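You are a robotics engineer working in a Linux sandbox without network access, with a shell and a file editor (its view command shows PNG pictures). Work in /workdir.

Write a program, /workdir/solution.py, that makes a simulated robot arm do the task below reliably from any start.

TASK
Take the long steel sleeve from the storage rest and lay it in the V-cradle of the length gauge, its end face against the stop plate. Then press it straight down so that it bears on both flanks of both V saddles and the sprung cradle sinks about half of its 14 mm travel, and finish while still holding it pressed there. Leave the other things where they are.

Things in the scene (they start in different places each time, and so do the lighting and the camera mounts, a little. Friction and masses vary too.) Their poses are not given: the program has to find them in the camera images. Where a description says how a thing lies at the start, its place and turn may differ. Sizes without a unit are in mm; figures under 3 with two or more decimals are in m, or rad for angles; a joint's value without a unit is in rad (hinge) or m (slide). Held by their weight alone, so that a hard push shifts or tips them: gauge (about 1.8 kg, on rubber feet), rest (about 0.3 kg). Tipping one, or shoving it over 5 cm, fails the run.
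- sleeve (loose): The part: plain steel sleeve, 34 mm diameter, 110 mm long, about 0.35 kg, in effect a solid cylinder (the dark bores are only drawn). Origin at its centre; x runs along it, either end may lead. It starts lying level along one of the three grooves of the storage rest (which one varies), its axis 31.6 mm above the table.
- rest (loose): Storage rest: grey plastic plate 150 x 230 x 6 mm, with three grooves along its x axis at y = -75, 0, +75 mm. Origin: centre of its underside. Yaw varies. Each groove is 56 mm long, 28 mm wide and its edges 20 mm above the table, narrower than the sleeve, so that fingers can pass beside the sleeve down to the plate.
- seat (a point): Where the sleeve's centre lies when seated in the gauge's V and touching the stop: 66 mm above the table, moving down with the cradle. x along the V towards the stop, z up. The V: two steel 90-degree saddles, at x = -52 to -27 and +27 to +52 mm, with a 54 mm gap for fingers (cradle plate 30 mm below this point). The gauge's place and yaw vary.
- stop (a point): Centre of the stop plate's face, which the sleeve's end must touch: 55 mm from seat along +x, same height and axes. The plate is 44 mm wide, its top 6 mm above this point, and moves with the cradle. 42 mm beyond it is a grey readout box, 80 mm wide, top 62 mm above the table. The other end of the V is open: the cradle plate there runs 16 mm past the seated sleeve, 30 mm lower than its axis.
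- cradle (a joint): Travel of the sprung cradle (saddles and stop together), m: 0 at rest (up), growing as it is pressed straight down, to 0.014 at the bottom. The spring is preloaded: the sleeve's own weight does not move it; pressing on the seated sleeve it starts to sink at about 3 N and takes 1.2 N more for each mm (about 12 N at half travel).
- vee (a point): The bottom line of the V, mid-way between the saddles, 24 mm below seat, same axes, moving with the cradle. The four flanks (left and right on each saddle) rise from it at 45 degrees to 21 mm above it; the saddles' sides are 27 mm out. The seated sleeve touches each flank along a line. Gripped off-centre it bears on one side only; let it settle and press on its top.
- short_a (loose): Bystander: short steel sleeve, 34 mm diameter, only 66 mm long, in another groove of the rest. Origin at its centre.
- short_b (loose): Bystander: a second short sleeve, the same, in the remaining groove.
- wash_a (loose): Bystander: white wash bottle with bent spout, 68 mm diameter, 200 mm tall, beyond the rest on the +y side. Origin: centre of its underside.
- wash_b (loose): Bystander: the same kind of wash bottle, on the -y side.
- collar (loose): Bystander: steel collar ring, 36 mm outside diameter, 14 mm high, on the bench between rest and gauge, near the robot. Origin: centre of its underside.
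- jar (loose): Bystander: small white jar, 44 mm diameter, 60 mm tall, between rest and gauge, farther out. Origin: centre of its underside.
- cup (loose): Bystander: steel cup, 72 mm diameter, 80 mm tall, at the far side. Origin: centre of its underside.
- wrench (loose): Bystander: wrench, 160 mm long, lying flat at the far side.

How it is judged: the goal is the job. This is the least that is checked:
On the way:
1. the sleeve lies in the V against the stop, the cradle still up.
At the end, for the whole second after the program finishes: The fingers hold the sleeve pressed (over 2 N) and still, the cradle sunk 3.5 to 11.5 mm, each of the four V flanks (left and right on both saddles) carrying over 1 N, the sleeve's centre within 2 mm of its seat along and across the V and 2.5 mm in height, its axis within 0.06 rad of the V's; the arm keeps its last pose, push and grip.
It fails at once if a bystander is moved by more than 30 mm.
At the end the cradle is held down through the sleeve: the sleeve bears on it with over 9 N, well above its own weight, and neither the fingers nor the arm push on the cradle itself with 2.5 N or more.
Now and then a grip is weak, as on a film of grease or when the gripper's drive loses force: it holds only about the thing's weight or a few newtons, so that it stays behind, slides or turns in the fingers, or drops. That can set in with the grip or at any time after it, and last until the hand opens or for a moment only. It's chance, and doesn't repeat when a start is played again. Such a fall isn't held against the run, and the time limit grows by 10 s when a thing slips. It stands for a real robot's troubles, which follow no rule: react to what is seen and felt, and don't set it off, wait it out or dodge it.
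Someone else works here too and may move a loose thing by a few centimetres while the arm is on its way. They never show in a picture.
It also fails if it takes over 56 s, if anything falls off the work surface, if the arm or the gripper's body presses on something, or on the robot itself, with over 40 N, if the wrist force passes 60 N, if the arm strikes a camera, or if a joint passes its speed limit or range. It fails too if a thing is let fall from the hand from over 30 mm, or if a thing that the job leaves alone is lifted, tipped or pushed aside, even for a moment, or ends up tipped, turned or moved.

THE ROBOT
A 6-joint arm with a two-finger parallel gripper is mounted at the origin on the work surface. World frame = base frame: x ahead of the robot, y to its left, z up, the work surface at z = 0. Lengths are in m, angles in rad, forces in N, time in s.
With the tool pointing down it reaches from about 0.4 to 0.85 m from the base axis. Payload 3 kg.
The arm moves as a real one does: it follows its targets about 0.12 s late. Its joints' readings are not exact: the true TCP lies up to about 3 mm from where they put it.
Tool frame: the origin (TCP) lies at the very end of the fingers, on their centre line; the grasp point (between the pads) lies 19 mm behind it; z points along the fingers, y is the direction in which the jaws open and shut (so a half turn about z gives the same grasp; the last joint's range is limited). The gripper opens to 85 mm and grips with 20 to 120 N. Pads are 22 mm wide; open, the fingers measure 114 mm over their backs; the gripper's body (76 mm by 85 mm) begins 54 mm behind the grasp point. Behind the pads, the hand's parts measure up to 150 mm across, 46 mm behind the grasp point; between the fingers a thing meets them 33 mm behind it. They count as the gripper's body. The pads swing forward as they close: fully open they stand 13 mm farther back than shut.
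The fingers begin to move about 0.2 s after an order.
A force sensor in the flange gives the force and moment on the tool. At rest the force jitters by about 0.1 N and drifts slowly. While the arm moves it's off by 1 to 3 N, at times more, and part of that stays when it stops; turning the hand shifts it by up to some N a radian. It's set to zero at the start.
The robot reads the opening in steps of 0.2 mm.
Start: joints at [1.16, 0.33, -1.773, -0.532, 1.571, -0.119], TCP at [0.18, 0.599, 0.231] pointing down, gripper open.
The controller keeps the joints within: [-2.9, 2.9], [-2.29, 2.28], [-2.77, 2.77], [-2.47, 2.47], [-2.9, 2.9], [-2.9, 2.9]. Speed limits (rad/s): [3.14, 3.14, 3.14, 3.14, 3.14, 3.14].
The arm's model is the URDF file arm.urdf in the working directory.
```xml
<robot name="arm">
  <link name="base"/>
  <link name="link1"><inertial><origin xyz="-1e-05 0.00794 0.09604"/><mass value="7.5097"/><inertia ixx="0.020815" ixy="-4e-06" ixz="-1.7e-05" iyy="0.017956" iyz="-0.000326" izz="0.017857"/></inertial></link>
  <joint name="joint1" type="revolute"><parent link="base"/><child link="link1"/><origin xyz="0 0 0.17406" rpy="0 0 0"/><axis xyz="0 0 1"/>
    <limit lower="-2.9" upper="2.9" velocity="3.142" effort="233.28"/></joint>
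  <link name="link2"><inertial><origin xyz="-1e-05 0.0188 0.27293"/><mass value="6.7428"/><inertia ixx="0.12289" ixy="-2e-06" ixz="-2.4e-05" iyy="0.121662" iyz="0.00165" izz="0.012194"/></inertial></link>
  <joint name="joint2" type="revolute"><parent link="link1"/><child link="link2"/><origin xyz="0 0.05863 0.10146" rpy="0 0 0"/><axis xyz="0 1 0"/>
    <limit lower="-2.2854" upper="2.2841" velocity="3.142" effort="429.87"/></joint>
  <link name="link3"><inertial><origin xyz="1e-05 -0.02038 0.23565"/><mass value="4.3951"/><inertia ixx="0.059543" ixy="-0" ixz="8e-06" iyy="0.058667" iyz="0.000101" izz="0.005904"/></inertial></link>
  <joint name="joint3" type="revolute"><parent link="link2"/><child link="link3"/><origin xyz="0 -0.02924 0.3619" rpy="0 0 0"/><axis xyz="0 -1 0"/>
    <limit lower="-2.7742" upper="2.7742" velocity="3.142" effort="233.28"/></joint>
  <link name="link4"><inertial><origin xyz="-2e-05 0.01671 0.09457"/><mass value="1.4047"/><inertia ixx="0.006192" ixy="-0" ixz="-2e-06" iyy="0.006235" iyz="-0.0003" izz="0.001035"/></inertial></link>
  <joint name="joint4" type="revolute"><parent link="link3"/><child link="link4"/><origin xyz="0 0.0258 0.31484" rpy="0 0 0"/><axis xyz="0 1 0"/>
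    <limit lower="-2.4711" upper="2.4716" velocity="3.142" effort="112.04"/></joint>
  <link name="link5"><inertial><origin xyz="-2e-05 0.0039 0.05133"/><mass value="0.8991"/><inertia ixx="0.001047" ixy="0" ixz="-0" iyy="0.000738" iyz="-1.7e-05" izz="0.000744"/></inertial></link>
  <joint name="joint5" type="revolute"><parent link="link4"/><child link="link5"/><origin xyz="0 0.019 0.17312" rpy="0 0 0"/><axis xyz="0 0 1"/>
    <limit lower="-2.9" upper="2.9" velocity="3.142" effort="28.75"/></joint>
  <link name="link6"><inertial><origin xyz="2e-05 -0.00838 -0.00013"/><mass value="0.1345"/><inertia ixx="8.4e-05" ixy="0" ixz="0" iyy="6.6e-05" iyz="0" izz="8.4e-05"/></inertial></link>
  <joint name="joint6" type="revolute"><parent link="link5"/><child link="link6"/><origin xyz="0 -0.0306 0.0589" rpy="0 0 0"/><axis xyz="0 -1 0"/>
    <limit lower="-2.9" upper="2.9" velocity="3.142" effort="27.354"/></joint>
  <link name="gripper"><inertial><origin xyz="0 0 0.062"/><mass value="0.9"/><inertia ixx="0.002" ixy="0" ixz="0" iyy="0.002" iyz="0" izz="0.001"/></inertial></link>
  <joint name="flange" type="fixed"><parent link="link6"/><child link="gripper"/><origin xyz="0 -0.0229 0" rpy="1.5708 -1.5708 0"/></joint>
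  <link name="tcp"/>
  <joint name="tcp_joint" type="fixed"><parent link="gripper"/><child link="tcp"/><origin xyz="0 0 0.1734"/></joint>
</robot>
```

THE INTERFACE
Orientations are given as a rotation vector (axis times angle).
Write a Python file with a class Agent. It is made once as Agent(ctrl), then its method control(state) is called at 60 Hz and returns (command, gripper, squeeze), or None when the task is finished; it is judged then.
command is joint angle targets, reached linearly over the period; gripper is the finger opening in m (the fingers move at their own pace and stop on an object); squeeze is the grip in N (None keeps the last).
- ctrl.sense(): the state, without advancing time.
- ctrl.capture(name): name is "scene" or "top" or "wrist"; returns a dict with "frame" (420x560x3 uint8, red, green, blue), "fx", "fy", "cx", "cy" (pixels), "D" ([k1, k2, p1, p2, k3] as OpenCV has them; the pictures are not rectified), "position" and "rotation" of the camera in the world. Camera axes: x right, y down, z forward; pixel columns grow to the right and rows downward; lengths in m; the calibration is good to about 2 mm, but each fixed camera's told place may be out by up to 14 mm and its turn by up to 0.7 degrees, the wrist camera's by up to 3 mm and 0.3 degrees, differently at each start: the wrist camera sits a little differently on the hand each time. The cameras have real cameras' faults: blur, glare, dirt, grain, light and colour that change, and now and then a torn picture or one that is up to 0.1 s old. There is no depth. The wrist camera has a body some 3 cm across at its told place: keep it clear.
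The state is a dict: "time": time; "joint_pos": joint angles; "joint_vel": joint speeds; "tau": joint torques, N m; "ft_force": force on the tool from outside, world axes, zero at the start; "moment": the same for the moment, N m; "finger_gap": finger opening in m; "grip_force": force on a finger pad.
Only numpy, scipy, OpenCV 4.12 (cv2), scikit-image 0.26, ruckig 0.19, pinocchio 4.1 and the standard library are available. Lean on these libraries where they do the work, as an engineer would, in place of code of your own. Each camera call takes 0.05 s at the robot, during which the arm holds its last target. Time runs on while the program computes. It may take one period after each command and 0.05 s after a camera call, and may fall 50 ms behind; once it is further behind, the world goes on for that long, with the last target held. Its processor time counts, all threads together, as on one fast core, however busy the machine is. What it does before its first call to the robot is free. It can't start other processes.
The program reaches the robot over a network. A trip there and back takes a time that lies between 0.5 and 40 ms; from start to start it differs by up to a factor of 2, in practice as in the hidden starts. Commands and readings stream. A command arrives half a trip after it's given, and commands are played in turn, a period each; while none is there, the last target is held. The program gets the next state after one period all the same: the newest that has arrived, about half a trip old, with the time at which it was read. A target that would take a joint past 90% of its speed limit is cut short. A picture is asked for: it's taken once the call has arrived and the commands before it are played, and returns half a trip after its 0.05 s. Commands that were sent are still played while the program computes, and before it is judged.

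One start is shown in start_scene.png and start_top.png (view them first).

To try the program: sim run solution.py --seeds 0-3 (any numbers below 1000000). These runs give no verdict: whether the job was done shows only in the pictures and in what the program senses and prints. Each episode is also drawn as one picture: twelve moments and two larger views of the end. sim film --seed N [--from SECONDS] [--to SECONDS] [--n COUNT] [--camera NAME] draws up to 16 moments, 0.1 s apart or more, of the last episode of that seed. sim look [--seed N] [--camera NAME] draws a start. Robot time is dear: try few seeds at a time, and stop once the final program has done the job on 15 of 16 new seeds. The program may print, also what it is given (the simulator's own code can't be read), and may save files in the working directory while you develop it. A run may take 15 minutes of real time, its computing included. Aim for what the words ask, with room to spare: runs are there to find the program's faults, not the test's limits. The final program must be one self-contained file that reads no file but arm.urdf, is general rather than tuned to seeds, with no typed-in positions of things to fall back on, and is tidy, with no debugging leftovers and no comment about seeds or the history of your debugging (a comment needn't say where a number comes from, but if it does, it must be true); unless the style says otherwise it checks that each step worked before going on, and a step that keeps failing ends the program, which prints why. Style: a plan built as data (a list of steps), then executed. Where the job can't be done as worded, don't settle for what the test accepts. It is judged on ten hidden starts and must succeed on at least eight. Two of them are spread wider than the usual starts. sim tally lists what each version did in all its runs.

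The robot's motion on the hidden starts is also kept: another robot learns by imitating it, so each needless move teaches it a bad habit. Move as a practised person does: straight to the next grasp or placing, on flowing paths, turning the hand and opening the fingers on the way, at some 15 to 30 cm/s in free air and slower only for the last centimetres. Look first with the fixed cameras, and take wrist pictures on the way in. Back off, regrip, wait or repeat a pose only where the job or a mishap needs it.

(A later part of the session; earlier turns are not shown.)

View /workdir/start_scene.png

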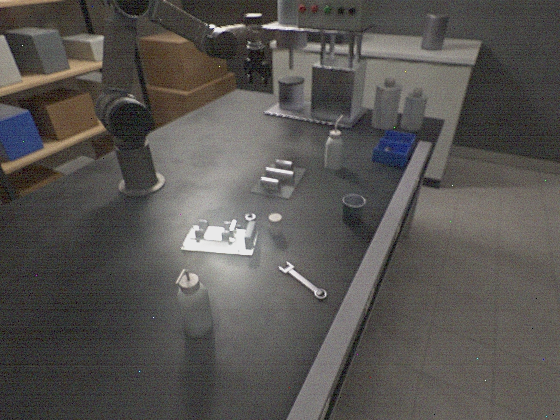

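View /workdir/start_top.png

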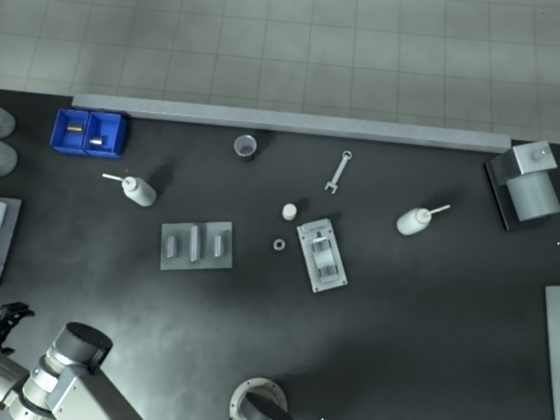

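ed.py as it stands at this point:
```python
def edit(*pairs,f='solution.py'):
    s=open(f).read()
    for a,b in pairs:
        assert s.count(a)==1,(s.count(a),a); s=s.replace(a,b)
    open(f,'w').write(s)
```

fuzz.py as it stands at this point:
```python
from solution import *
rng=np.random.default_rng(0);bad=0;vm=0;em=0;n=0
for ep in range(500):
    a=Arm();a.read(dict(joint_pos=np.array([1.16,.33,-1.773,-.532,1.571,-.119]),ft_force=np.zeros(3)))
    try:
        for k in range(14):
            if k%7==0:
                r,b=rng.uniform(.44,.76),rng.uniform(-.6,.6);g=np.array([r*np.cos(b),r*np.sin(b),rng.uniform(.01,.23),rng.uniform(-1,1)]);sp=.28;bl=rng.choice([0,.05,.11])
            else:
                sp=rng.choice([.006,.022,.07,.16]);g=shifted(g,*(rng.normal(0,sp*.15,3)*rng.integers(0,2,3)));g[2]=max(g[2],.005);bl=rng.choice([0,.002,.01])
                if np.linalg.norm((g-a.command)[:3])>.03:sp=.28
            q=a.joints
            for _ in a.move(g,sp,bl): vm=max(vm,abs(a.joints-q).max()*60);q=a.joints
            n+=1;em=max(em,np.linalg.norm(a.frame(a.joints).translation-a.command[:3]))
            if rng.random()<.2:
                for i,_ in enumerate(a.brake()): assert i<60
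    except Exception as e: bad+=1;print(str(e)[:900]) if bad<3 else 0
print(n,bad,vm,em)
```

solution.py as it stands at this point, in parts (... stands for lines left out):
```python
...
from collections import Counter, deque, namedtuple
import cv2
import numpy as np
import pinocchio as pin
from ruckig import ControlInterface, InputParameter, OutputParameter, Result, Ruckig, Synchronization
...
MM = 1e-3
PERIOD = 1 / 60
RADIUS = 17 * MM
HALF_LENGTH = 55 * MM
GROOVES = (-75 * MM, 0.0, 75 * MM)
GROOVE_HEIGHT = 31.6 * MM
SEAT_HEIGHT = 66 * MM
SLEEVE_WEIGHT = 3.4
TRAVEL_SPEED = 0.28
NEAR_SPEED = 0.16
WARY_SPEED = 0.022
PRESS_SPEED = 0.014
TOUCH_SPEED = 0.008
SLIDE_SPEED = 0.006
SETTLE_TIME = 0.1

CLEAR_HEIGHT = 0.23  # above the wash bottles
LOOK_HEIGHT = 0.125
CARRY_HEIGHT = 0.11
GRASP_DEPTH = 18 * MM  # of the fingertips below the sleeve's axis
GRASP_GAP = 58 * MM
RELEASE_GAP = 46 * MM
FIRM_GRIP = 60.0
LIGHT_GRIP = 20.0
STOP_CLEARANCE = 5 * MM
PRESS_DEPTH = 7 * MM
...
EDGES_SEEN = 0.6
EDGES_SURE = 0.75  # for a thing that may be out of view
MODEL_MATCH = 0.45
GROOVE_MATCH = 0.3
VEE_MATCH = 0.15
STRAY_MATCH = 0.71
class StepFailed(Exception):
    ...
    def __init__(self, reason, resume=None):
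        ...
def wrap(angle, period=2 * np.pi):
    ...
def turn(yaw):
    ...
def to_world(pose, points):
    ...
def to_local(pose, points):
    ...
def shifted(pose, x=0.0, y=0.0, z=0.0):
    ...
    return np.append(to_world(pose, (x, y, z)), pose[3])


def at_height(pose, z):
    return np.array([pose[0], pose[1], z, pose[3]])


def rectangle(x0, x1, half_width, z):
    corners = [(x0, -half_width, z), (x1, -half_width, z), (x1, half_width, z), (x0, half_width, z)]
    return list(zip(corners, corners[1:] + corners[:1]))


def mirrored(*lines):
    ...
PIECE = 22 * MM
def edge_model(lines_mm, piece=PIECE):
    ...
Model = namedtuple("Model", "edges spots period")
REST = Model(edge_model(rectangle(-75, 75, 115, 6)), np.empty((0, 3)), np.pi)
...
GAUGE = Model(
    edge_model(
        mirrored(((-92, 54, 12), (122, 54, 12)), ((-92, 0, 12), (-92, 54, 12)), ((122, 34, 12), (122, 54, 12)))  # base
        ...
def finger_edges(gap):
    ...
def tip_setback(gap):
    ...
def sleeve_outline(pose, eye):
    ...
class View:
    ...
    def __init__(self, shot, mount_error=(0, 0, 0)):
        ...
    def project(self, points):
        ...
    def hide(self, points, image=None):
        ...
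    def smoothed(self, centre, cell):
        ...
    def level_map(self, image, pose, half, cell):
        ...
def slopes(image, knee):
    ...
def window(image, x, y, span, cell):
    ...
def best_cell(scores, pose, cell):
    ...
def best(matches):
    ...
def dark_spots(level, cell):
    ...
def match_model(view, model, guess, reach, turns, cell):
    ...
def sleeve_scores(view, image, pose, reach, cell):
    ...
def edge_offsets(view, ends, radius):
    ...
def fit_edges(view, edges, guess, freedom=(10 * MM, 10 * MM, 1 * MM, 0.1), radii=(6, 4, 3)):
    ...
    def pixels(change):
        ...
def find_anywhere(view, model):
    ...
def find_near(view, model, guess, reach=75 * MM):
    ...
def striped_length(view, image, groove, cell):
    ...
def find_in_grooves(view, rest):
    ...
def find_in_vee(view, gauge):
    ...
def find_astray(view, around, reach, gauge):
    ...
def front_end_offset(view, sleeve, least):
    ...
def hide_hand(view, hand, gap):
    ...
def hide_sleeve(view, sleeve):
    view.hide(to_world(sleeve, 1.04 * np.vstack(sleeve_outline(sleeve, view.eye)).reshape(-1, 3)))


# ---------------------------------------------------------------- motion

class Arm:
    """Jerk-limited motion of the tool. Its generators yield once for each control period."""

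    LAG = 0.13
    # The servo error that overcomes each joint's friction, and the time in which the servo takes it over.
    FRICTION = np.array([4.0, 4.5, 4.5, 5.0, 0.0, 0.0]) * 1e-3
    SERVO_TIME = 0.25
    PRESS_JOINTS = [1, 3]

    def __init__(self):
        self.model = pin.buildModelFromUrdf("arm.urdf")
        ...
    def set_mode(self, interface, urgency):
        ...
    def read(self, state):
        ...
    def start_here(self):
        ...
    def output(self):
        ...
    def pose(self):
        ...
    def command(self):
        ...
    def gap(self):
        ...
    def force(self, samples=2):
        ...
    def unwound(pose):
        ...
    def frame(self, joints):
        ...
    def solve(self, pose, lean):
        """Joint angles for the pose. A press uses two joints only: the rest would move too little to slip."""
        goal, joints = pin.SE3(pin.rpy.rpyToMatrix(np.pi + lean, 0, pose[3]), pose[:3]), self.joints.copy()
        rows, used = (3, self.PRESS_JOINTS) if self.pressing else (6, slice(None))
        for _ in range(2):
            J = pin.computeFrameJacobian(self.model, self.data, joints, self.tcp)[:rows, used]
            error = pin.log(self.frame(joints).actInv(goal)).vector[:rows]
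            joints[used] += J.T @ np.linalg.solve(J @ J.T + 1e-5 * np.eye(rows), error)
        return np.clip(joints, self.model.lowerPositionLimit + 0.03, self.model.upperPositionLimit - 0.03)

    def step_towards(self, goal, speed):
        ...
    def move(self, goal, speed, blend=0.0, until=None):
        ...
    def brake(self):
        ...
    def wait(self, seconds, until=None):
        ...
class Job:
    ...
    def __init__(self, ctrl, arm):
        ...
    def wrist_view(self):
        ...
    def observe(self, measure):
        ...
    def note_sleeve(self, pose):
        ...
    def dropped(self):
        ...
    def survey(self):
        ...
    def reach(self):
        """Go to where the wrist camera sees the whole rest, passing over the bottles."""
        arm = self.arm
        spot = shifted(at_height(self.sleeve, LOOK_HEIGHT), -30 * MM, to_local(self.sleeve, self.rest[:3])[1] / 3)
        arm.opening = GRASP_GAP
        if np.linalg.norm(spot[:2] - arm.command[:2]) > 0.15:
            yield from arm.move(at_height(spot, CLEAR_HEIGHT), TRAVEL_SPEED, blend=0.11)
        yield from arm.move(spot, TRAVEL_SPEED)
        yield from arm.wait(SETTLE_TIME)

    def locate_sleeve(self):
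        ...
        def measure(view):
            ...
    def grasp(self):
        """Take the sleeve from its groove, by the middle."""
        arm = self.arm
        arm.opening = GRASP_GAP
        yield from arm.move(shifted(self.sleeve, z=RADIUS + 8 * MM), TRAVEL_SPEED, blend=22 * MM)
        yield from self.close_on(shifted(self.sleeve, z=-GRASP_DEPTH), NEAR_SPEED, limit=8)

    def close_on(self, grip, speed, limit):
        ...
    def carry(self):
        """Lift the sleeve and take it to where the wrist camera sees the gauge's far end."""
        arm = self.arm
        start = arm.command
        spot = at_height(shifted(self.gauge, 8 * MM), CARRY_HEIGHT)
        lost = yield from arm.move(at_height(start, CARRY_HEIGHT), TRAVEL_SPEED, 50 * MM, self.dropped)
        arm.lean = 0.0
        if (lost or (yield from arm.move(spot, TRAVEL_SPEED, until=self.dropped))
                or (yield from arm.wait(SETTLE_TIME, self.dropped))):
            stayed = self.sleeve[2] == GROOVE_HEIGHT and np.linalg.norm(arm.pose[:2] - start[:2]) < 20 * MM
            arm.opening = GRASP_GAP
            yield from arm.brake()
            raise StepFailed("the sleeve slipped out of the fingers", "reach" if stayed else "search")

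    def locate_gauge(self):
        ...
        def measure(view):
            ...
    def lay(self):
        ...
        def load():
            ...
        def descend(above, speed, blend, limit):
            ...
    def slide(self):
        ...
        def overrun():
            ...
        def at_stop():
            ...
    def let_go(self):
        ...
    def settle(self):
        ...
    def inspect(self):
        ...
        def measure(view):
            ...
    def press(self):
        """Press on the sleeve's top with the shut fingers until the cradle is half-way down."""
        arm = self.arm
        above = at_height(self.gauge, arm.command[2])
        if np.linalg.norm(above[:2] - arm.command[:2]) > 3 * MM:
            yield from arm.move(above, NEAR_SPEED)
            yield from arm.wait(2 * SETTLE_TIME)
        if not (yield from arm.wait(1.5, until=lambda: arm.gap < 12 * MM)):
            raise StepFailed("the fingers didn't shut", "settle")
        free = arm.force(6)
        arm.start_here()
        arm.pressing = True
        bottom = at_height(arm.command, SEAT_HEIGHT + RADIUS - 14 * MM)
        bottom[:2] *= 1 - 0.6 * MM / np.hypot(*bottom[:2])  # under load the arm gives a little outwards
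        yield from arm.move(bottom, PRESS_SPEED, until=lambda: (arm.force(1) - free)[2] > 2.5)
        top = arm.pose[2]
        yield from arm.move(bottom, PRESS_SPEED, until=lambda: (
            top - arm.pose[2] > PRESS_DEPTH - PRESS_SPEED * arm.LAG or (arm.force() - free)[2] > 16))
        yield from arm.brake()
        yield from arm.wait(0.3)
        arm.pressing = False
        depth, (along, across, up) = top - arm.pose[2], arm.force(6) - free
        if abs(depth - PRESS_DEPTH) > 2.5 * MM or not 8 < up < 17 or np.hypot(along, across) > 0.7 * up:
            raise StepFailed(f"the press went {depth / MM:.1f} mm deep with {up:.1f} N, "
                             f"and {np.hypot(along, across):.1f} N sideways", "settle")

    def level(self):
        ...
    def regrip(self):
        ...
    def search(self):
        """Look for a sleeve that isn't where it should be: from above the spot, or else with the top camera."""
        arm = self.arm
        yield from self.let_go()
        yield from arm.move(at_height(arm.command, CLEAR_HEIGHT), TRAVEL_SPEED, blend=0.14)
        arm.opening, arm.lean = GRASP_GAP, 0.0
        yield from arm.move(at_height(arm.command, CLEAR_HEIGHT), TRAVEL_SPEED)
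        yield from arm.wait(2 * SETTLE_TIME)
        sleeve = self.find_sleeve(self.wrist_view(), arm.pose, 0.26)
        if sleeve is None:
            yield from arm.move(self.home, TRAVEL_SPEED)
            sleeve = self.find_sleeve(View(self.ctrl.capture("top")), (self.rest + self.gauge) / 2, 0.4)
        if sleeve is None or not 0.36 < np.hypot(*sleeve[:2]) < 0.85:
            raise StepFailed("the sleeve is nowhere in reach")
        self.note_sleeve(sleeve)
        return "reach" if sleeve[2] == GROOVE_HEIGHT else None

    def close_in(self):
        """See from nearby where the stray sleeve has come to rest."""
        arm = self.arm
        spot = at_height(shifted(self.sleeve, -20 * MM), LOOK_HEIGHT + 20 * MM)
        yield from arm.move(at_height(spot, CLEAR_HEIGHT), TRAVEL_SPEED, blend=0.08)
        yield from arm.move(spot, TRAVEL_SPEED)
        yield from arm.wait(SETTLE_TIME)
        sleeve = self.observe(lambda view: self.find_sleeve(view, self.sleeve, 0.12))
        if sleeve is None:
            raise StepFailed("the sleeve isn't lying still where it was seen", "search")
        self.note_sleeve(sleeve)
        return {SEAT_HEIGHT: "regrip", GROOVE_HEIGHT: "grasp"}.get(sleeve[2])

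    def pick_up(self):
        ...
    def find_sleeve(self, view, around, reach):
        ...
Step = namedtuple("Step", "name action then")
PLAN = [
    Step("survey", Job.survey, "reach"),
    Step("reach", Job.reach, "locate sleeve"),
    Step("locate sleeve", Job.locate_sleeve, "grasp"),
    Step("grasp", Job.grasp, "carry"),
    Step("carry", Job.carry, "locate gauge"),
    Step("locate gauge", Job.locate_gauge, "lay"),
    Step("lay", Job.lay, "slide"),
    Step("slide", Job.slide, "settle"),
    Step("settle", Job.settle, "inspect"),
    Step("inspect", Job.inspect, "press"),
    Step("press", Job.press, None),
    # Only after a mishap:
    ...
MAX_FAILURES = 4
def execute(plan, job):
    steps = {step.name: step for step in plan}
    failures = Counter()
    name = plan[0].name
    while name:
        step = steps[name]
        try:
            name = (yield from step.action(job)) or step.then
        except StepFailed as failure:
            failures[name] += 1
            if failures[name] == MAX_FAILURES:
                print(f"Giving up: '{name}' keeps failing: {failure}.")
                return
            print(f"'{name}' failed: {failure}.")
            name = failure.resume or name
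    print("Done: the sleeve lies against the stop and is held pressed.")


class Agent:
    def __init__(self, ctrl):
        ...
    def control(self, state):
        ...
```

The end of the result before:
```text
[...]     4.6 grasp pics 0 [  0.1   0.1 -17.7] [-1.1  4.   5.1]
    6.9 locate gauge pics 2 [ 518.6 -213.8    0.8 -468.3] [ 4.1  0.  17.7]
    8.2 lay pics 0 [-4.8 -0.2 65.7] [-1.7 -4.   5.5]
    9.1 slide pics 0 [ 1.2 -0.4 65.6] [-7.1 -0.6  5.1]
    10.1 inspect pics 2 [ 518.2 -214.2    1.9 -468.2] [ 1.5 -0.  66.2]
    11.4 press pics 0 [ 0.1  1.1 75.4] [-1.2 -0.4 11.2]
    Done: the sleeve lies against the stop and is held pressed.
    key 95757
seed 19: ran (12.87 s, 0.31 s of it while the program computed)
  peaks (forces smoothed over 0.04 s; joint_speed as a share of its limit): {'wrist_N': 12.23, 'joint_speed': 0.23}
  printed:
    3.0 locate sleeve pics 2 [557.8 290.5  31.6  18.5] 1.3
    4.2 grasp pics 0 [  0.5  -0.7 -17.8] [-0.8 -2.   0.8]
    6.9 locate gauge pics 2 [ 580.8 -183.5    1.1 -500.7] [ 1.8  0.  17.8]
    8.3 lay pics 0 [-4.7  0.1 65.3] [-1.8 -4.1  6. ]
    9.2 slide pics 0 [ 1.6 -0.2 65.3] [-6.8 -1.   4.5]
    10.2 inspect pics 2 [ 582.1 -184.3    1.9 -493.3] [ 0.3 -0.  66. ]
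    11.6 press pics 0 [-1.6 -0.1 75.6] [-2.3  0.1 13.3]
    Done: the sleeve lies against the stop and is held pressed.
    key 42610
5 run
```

```bash
cd /workdir; python - <<'E'
from ed import edit
edit(
("CLEAR_HEIGHT = 0.23","INNER_REACH = 0.385  # with the tool pointing down, the elbow's limit allows little less\nCLEAR_HEIGHT = 0.23"),
('''def rectangle(''','''def reachable(pose):
    """The pose, moved outwards if it is too near the robot."""
    scale = max(1, INNER_REACH / np.hypot(*pose[:2]))
    return pose * (scale, scale, 1, 1)


def rectangle('''),
('''        goal, joints = pin.SE3(pin.rpy.rpyToMatrix(np.pi + lean, 0, pose[3]), pose[:3]), self.joints.copy()
''','''        # Inside the inner reach the wrist stays out, and the tool slants inwards.
        slant = pin.exp3(np.cross((0, 0, 1), (reachable(pose) - pose)[:3]) / self.TOOL_LENGTH)
        goal = pin.SE3(slant @ pin.rpy.rpyToMatrix(np.pi + lean, 0, pose[3]), pose[:3])
        joints = self.joints.copy()
'''),
("    LAG = 0.13\n","    LAG = 0.13\n    TOOL_LENGTH = 0.196  # from the wrist's centre\n"),
("        spot = shifted(at_height(self.sleeve, LOOK_HEIGHT), -30 * MM, to_local(self.sleeve, self.rest[:3])[1] / 3)","        inwards = to_local(self.sleeve, self.rest[:3])[1] / 3\n        spot = reachable(shifted(at_height(self.sleeve, LOOK_HEIGHT), -30 * MM, inwards))"),
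("at_height(shifted(self.gauge, 8 * MM), CARRY_HEIGHT)","reachable(at_height(shifted(self.gauge, 8 * MM), CARRY_HEIGHT))"),
("at_height(shifted(self.sleeve, -20 * MM), LOOK_HEIGHT + 20 * MM)","reachable(at_height(shifted(self.sleeve, -20 * MM), LOOK_HEIGHT + 20 * MM))"),
('''        return "reach" if sleeve[2] == GROOVE_HEIGHT else None
''',''),
('''        if abs(depth - PRESS_DEPTH) > 2.5 * MM or not 8 < up < 17 or np.hypot(along, across) > 0.7 * up:
            raise StepFailed(f"the press went {depth / MM:.1f} mm deep with {up:.1f} N, "
                             f"and {np.hypot(along, across):.1f} N sideways", "settle")
''','''        sideways = np.hypot(along, across)
        outcome = f"the press went {depth / MM:.1f} mm deep with {up:.1f} N, and {sideways:.1f} N sideways"
        if abs(depth - PRESS_DEPTH) > 2.5 * MM or not 8 < up < 17 or sideways > 0.55 * up:
            raise StepFailed(outcome, "settle")
        print(f"Done: {outcome}.")
'''),
('''    print("Done: the sleeve lies against the stop and is held pressed.")
''',''),
('''        arm = self.arm
        arm.opening = GRASP_GAP
        yield from arm.move(shifted(self.sleeve, z=RADIUS''','''        yield from self.arm.move(shifted(self.sleeve, z=RADIUS'''))
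E
sed -i 's/uniform(.44,.76),rng.uniform(-.6,.6)/uniform(.37,.76),rng.uniform(-.6,.6)/' fuzz.py; python fuzz.py; sim run solution.py --seeds 200-207
```

```text
7000 0 3.3562913050671384 3.2412162878055864e-08
seed 200: ran (12.7 s, 0.46 s of it while the program computed)
  peaks (forces smoothed over 0.04 s; joint_speed as a share of its limit): {'wrist_N': 13.06, 'joint_speed': 0.23}
  printed:
    Done: the press went 7.0 mm deep with 12.5 N, and 2.5 N sideways.
seed 201: ran (13.71 s, 0.32 s of it while the program computed)
  peaks (forces smoothed over 0.04 s; joint_speed as a share of its limit): {'wrist_N': 12.53, 'joint_speed': 0.35}
  printed:
    Done: the press went 7.1 mm deep with 13.2 N, and 2.1 N sideways.
seed 202: ran (12.74 s, 0.26 s of it while the program computed)
  peaks (forces smoothed over 0.04 s; joint_speed as a share of its limit): {'wrist_N': 12.32, 'joint_speed': 0.26}
  printed:
    Done: the press went 7.0 mm deep with 12.4 N, and 2.5 N sideways.
seed 203: ran (13.03 s, 0.4 s of it while the program computed)
  peaks (forces smoothed over 0.04 s; joint_speed as a share of its limit): {'wrist_N': 12.31, 'joint_speed': 0.42}; upsets: ['gauge was moved 23 mm at 6.0 s']
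  printed:
    Done: the press went 7.0 mm deep with 11.6 N, and 1.2 N sideways.
seed 204: ran (12.22 s, 0.09 s of it while the program computed)
  peaks (forces smoothed over 0.04 s; joint_speed as a share of its limit): {'wrist_N': 10.89, 'joint_speed': 0.36}
  printed:
    Done: the press went 7.0 mm deep with 11.8 N, and 1.3 N sideways.
seed 205: ran (12.37 s, 0.14 s of it while the program computed)
  peaks (forces smoothed over 0.04 s; joint_speed as a share of its limit): {'wrist_N': 12.66, 'joint_speed': 0.33}; upsets: ['gauge was moved 21 mm at 5.8 s']
  printed:
    Done: the press went 7.1 mm deep with 11.8 N, and 1.3 N sideways.
seed 206: ran (12.68 s, 0.16 s of it while the program computed)
  peaks (forces smoothed over 0.04 s; joint_speed as a share of its limit): {'wrist_N': 11.66, 'joint_speed': 0.25}; upsets: ['gauge was moved 22 mm at 5.9 s']
  printed:
    Done: the press went 7.0 mm deep with 12.3 N, and 2.2 N sideways.
seed 207: ran (15.48 s, 0.21 s of it while the program computed)
  peaks (forces smoothed over 0.04 s; joint_speed as a share of its limit): {'wrist_N': 11.74, 'joint_speed': 0.35}; upsets: ['gauge was moved 16 mm at 8.3 s']
  printed:
    'carry' failed: the sleeve slipped out of the fingers.
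    Done: the press went 6.9 mm deep with 12.1 N, and 0.8 N sideways.
seed 200 drawn, picture: /workdir/pics/film_41_200.png
seed 201 drawn, picture: /workdir/pics/film_41_201.png
seed 202 drawn, picture: /workdir/pics/film_41_202.png
seed 203 drawn, picture: /workdir/pics/film_41_203.png
seed 204 drawn, picture: /workdir/pics/film_41_204.png
seed 205 drawn, picture: /workdir/pics/film_41_205.png
seed 206 drawn, picture: /workdir/pics/film_41_206.png
seed 207 drawn, picture: /workdir/pics/film_41_207.png
8 run
```

```bash
cd /workdir; cat > sp.py <<'E'
from solution import *
for rs in (.36,.385,.41,.44):
  for rg in (.385,.42):
    w=0
    for bs,bg in((.1,-.3),(.7,-.3),(.7,-.7),(.1,-.7)):
        a=Arm();a.read(dict(joint_pos=np.array([1.16,.33,-1.773,-.532,1.571,-.119]),ft_force=np.zeros(3)))
        s=np.array([rs*np.cos(bs),rs*np.sin(bs),0,0]);g=np.array([rg*np.cos(bg),rg*np.sin(bg),0,.6]);L=reachable(shifted(s,-.03));q=a.joints
        for p,z,v,b in((L,.23,.28,.11),(L,.125,.28,0),(s,.056,.28,.022),(s,.0136,.16,0),(s,.11,.28,.05),(g,.11,.28,0),(g,.07,.16,0)):
            for _ in a.move(at_height(p,z),v,b):w=max(w,abs(a.joints-q).max()*60);q=a.joints
    print(rs,rg,round(w,2))
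E
python sp.py; cat > ends.py <<'E'
import cv2,sys,numpy as np
I=[cv2.imread(f) for f in sys.argv[1:]];I=[np.hstack([i[680:1060,200:460],i[760:1125,680:1140].repeat(1,0)[np.linspace(0,364,380).astype(int)]]) for i in I]
cv2.imwrite('m.png',np.vstack([np.hstack(I[i:i+2]) for i in range(0,8,2)]))
E
python ends.py pics/film_41_*
```

View /workdir/m.png

```text
0.36 0.385 1.89
0.36 0.42 2.37
0.385 0.385 1.88
0.385 0.42 2.21
0.41 0.385 2.16
0.41 0.42 2.08
0.44 0.385 2.14
0.44 0.42 1.94
```

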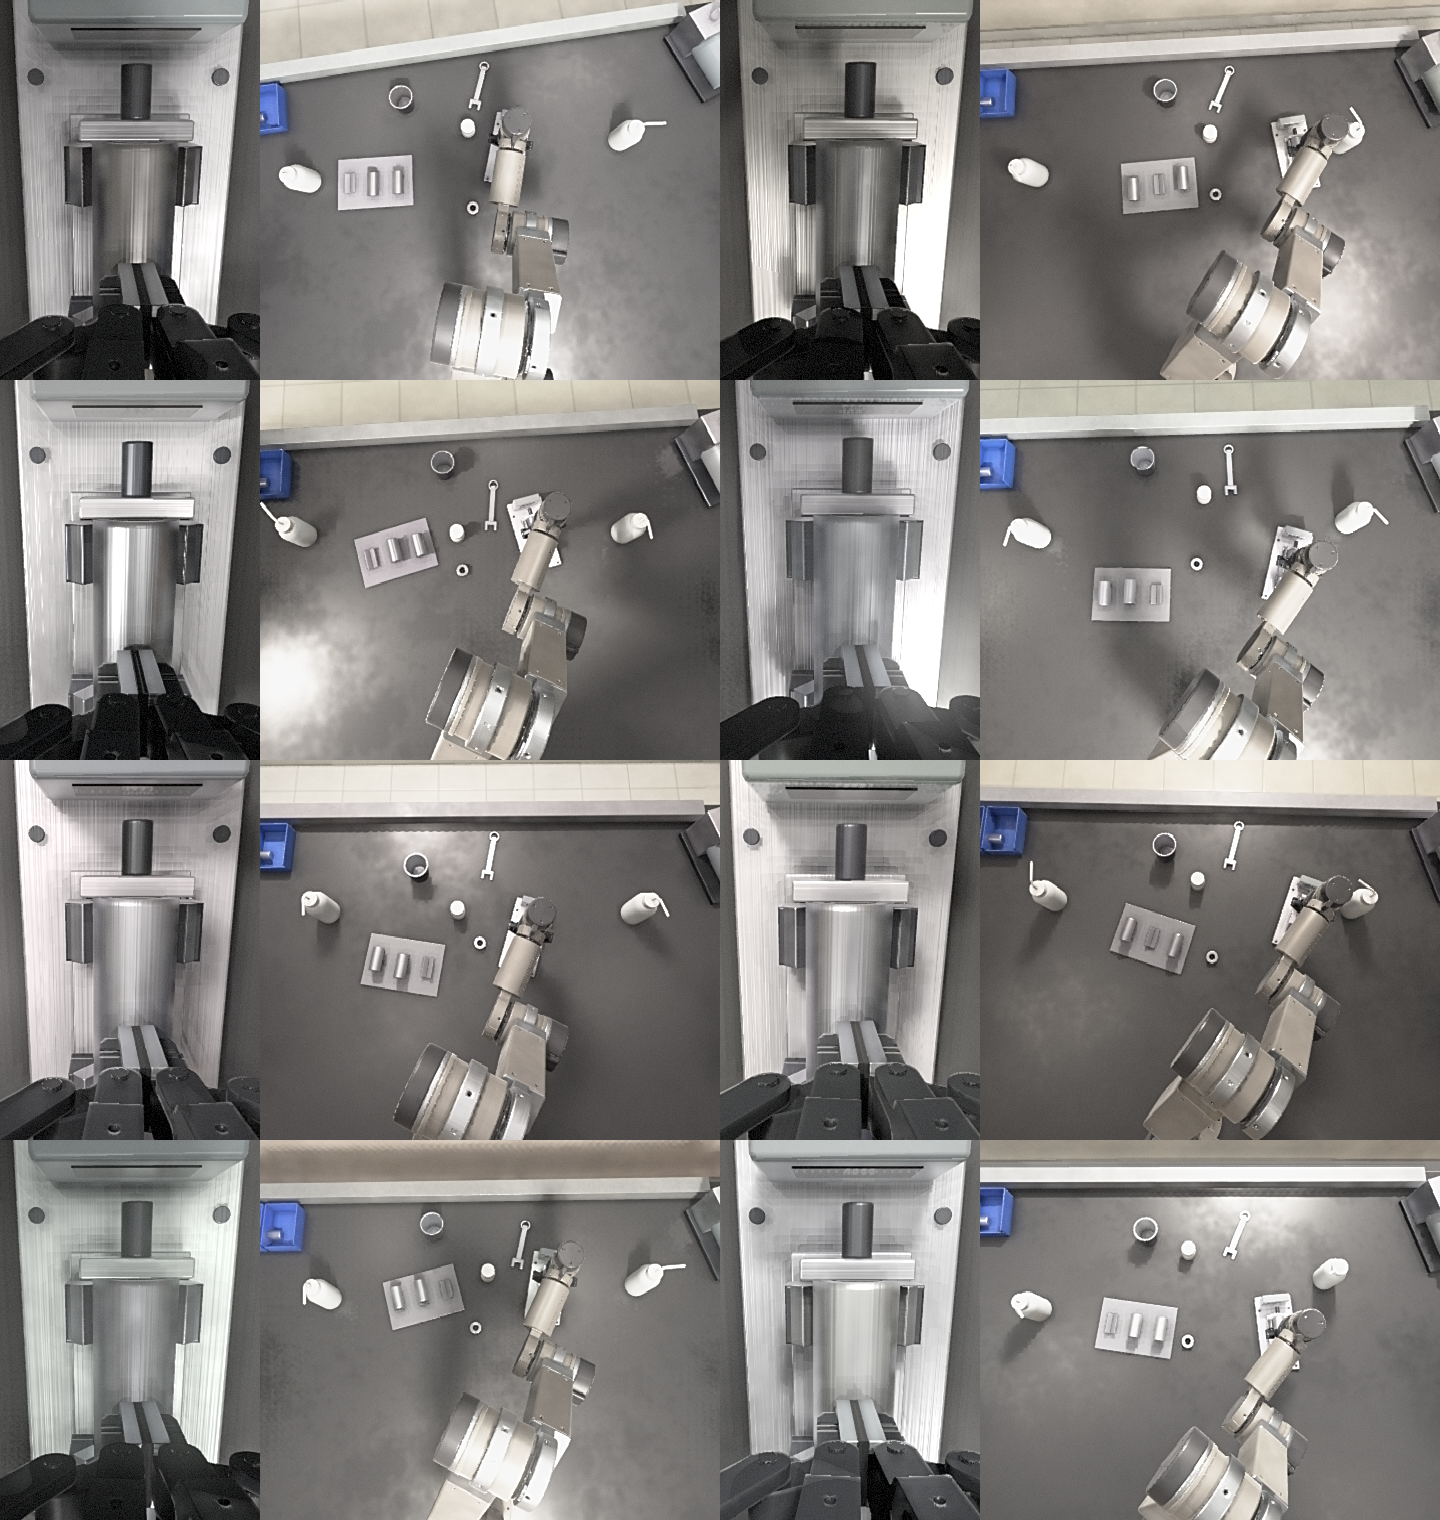

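```bash
cd /workdir; sim run solution.py --seeds 208-215 | tee last.txt | grep -v drawn; python ends.py $(grep drawn last.txt | awk '{print $NF}'); sim tally | tail -25; grep -n -i "seed\|debug\|open(" solution.py; for n in $(grep -oP '^\s*def \K\w+|^[A-Z_]+(?= =)' solution.py | sort -u); do [ $(grep -cw $n solution.py) -lt 2 ] && echo unused $n; done
```

View /workdir/m.png

```text
seed 208: ran (12.77 s, 0.22 s of it while the program computed)
  peaks (forces smoothed over 0.04 s; joint_speed as a share of its limit): {'wrist_N': 12.04, 'joint_speed': 0.19}
  printed:
    Done: the press went 7.0 mm deep with 12.9 N, and 2.9 N sideways.
seed 209: ran (12.92 s, 0.23 s of it while the program computed)
  peaks (forces smoothed over 0.04 s; joint_speed as a share of its limit): {'wrist_N': 11.92, 'joint_speed': 0.28}
  printed:
    Done: the press went 6.9 mm deep with 10.8 N, and 1.3 N sideways.
seed 210: ran (12.47 s, 0.27 s of it while the program computed)
  peaks (forces smoothed over 0.04 s; joint_speed as a share of its limit): {'wrist_N': 11.82, 'joint_speed': 0.32}; upsets: ['gauge was moved 23 mm at 5.6 s']
  printed:
    Done: the press went 7.0 mm deep with 12.3 N, and 2.6 N sideways.
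seed 211: ran (12.84 s, 0.28 s of it while the program computed)
  peaks (forces smoothed over 0.04 s; joint_speed as a share of its limit): {'wrist_N': 10.72, 'joint_speed': 0.28}; upsets: ['gauge was moved 22 mm at 6.1 s']
  printed:
    Done: the press went 6.9 mm deep with 10.5 N, and 1.0 N sideways.
seed 212: ran (12.72 s, 0.17 s of it while the program computed)
  peaks (forces smoothed over 0.04 s; joint_speed as a share of its limit): {'wrist_N': 11.79, 'joint_speed': 0.38}
  printed:
    Done: the press went 7.0 mm deep with 11.5 N, and 1.3 N sideways.
seed 213: ran (12.99 s, 0.22 s of it while the program computed)
  peaks (forces smoothed over 0.04 s; joint_speed as a share of its limit): {'wrist_N': 11.72, 'joint_speed': 0.24}
  printed:
    Done: the press went 7.0 mm deep with 12.4 N, and 1.7 N sideways.
seed 214: ran (13.97 s, 0.2 s of it while the program computed)
  peaks (forces smoothed over 0.04 s; joint_speed as a share of its limit): {'wrist_N': 11.32, 'joint_speed': 0.29}; upsets: ['gauge was moved 24 mm at 6.3 s']
  printed:
    Done: the press went 7.0 mm deep with 12.2 N, and 1.4 N sideways.
seed 215: ran (13.34 s, 0.28 s of it while the program computed)
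  peaks (forces smoothed over 0.04 s; joint_speed as a share of its limit): {'wrist_N': 11.6, 'joint_speed': 0.33}; upsets: ['gauge was moved 25 mm at 5.7 s']
  printed:
    Done: the press went 7.1 mm deep with 12.0 N, and 0.7 N sideways.
8 run
versions 1-4: 10 runs
version 5, dev.py: 4 runs, on seeds 0-3; peak wrist force 14 N, highest fall 0 mm, largest shift of a thing to be left alone 1 mm
version 6, dev.py: 6 runs, on seeds 4-9; peak wrist force 13 N, highest fall 2 mm, largest shift of a thing to be left alone 1 mm
version 7, fault.py: 1 runs, on seeds 9; peak wrist force 11 N, highest fall 70 mm, largest shift of a thing to be left alone 1 mm
version 8, fault.py: 1 runs, on seeds 10; peak wrist force 62 N, highest fall 80 mm, largest shift of a thing to be left alone 42 mm
version 9, fault.py: 1 runs, on seeds 11; peak wrist force 20 N, highest fall 1 mm, largest shift of a thing to be left alone 1 mm
version 10, fault.py: 1 runs, on seeds 12; peak wrist force 14 N, highest fall 0 mm, largest shift of a thing to be left alone 0 mm
version 11, fault.py: 1 runs, on seeds 9; peak wrist force 12 N, highest fall 70 mm, largest shift of a thing to be left alone 1 mm
version 12, fault.py: 1 runs, on seeds 13; peak wrist force 0 N, highest fall 0 mm, largest shift of a thing to be left alone 0 mm
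version 13, fault.py: 1 runs, on seeds 13; peak wrist force 12 N, highest fall 63 mm, largest shift of a thing to be left alone 18 mm
version 14, fault.py: 1 runs, on seeds 14; peak wrist force 12 N, highest fall 80 mm, largest shift of a thing to be left alone 0 mm
version 15, dev.py: 5 runs, on seeds 15-19; peak wrist force 12 N, highest fall 0 mm, largest shift of a thing to be left alone 1 mm
version 16, solution.py as it stands: 16 runs, on seeds 200-215; peak wrist force 13 N, highest fall 0 mm, largest shift of a thing to be left alone 2 mm
```

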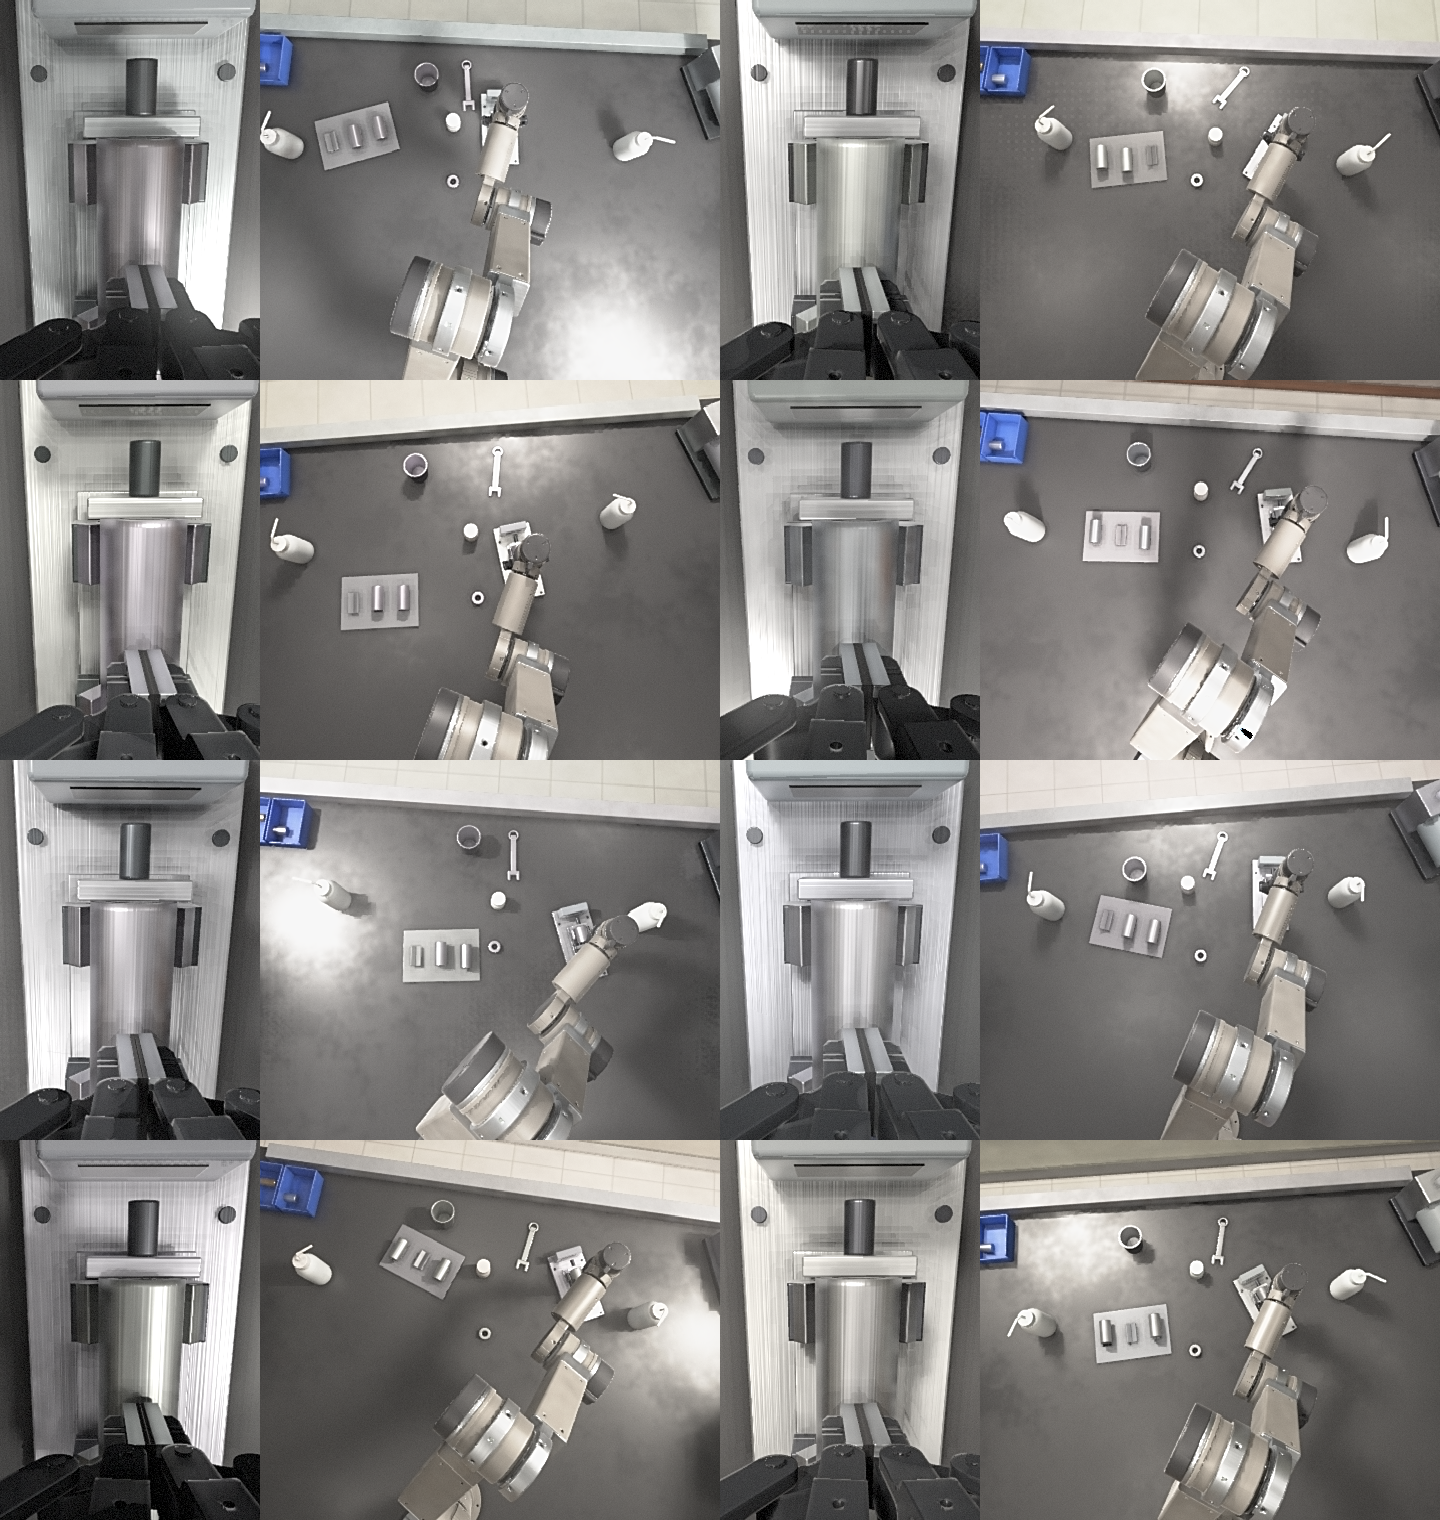

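```bash
cd /workdir; python - <<'E'
import cv2,glob,numpy as np
I=[cv2.resize(cv2.imread(glob.glob(f'pics/film_*_{s}.png')[0])[770:860,255:425],None,fx=5,fy=5,interpolation=cv2.INTER_CUBIC) for s in (214,215,212,208)]
cv2.imwrite('m.png',np.vstack([np.hstack(I[:2]),np.hstack(I[2:])]))
E
sim film --seed 214 --from 8.6 --to 12.2 --n 12 --camera wrist | tee f.txt; cp $(awk '{print $NF}' f.txt | tail -1) m2.png
```

View /workdir/m.png

View /workdir/m2.png

```text
picture: /workdir/pics/part_0_214.png
```

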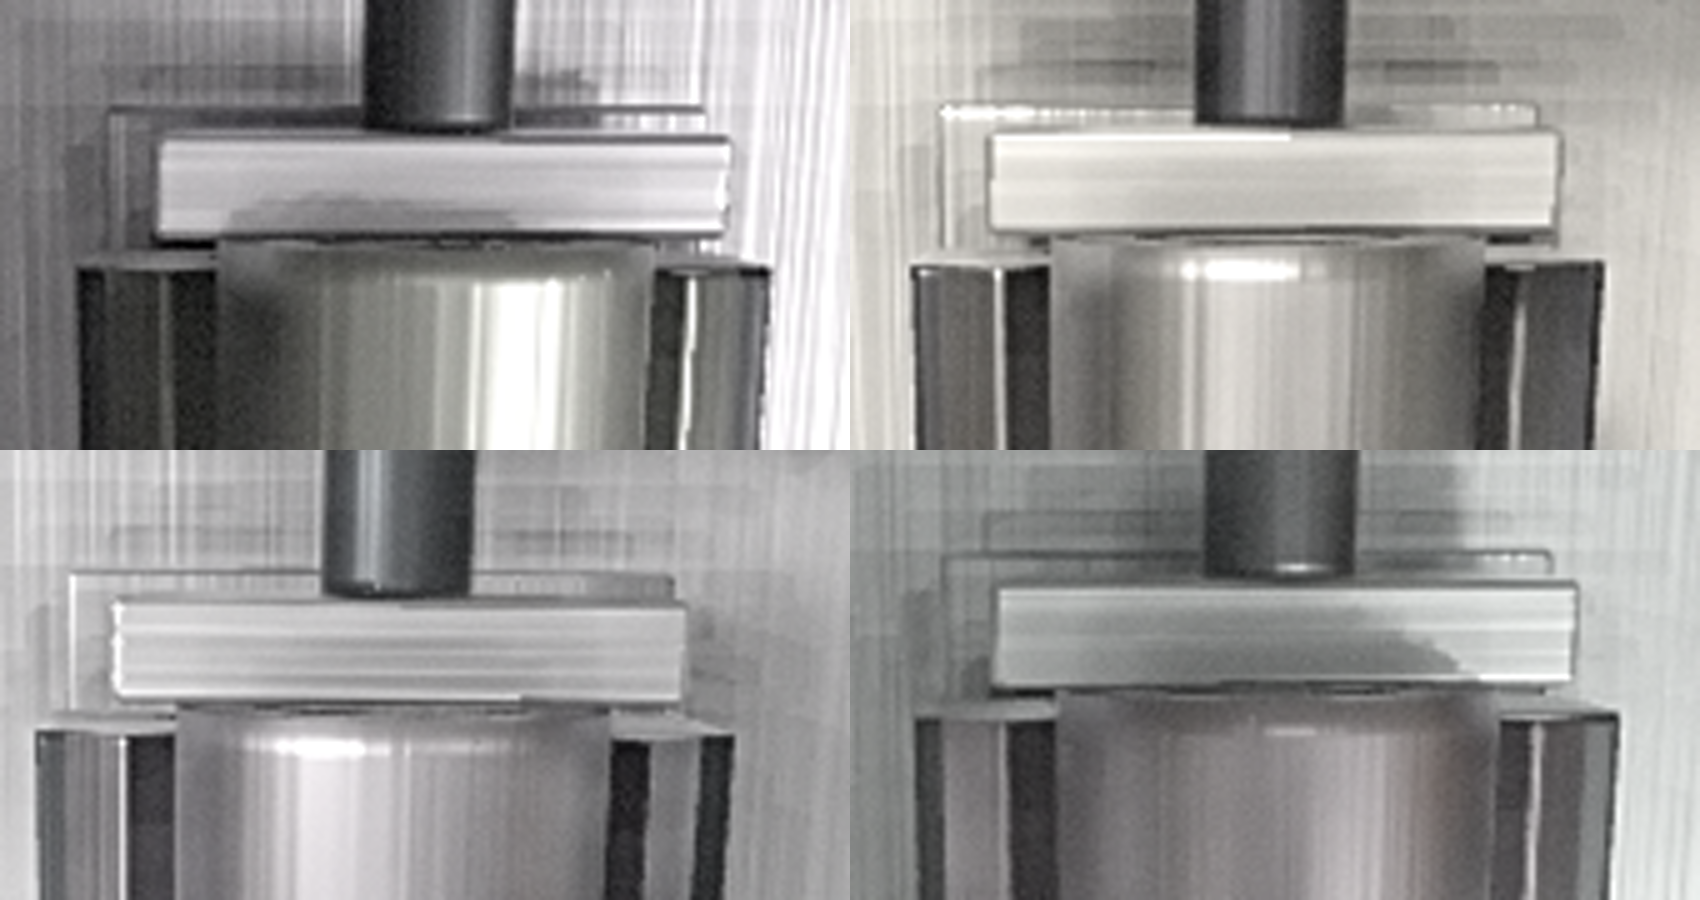

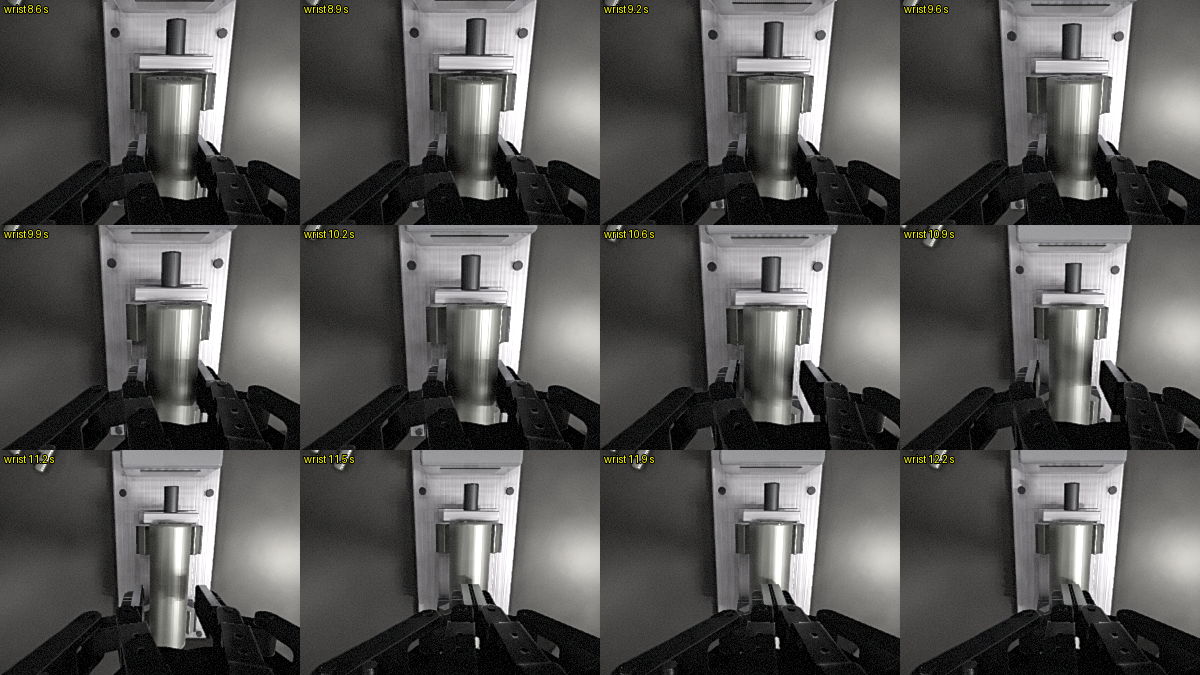

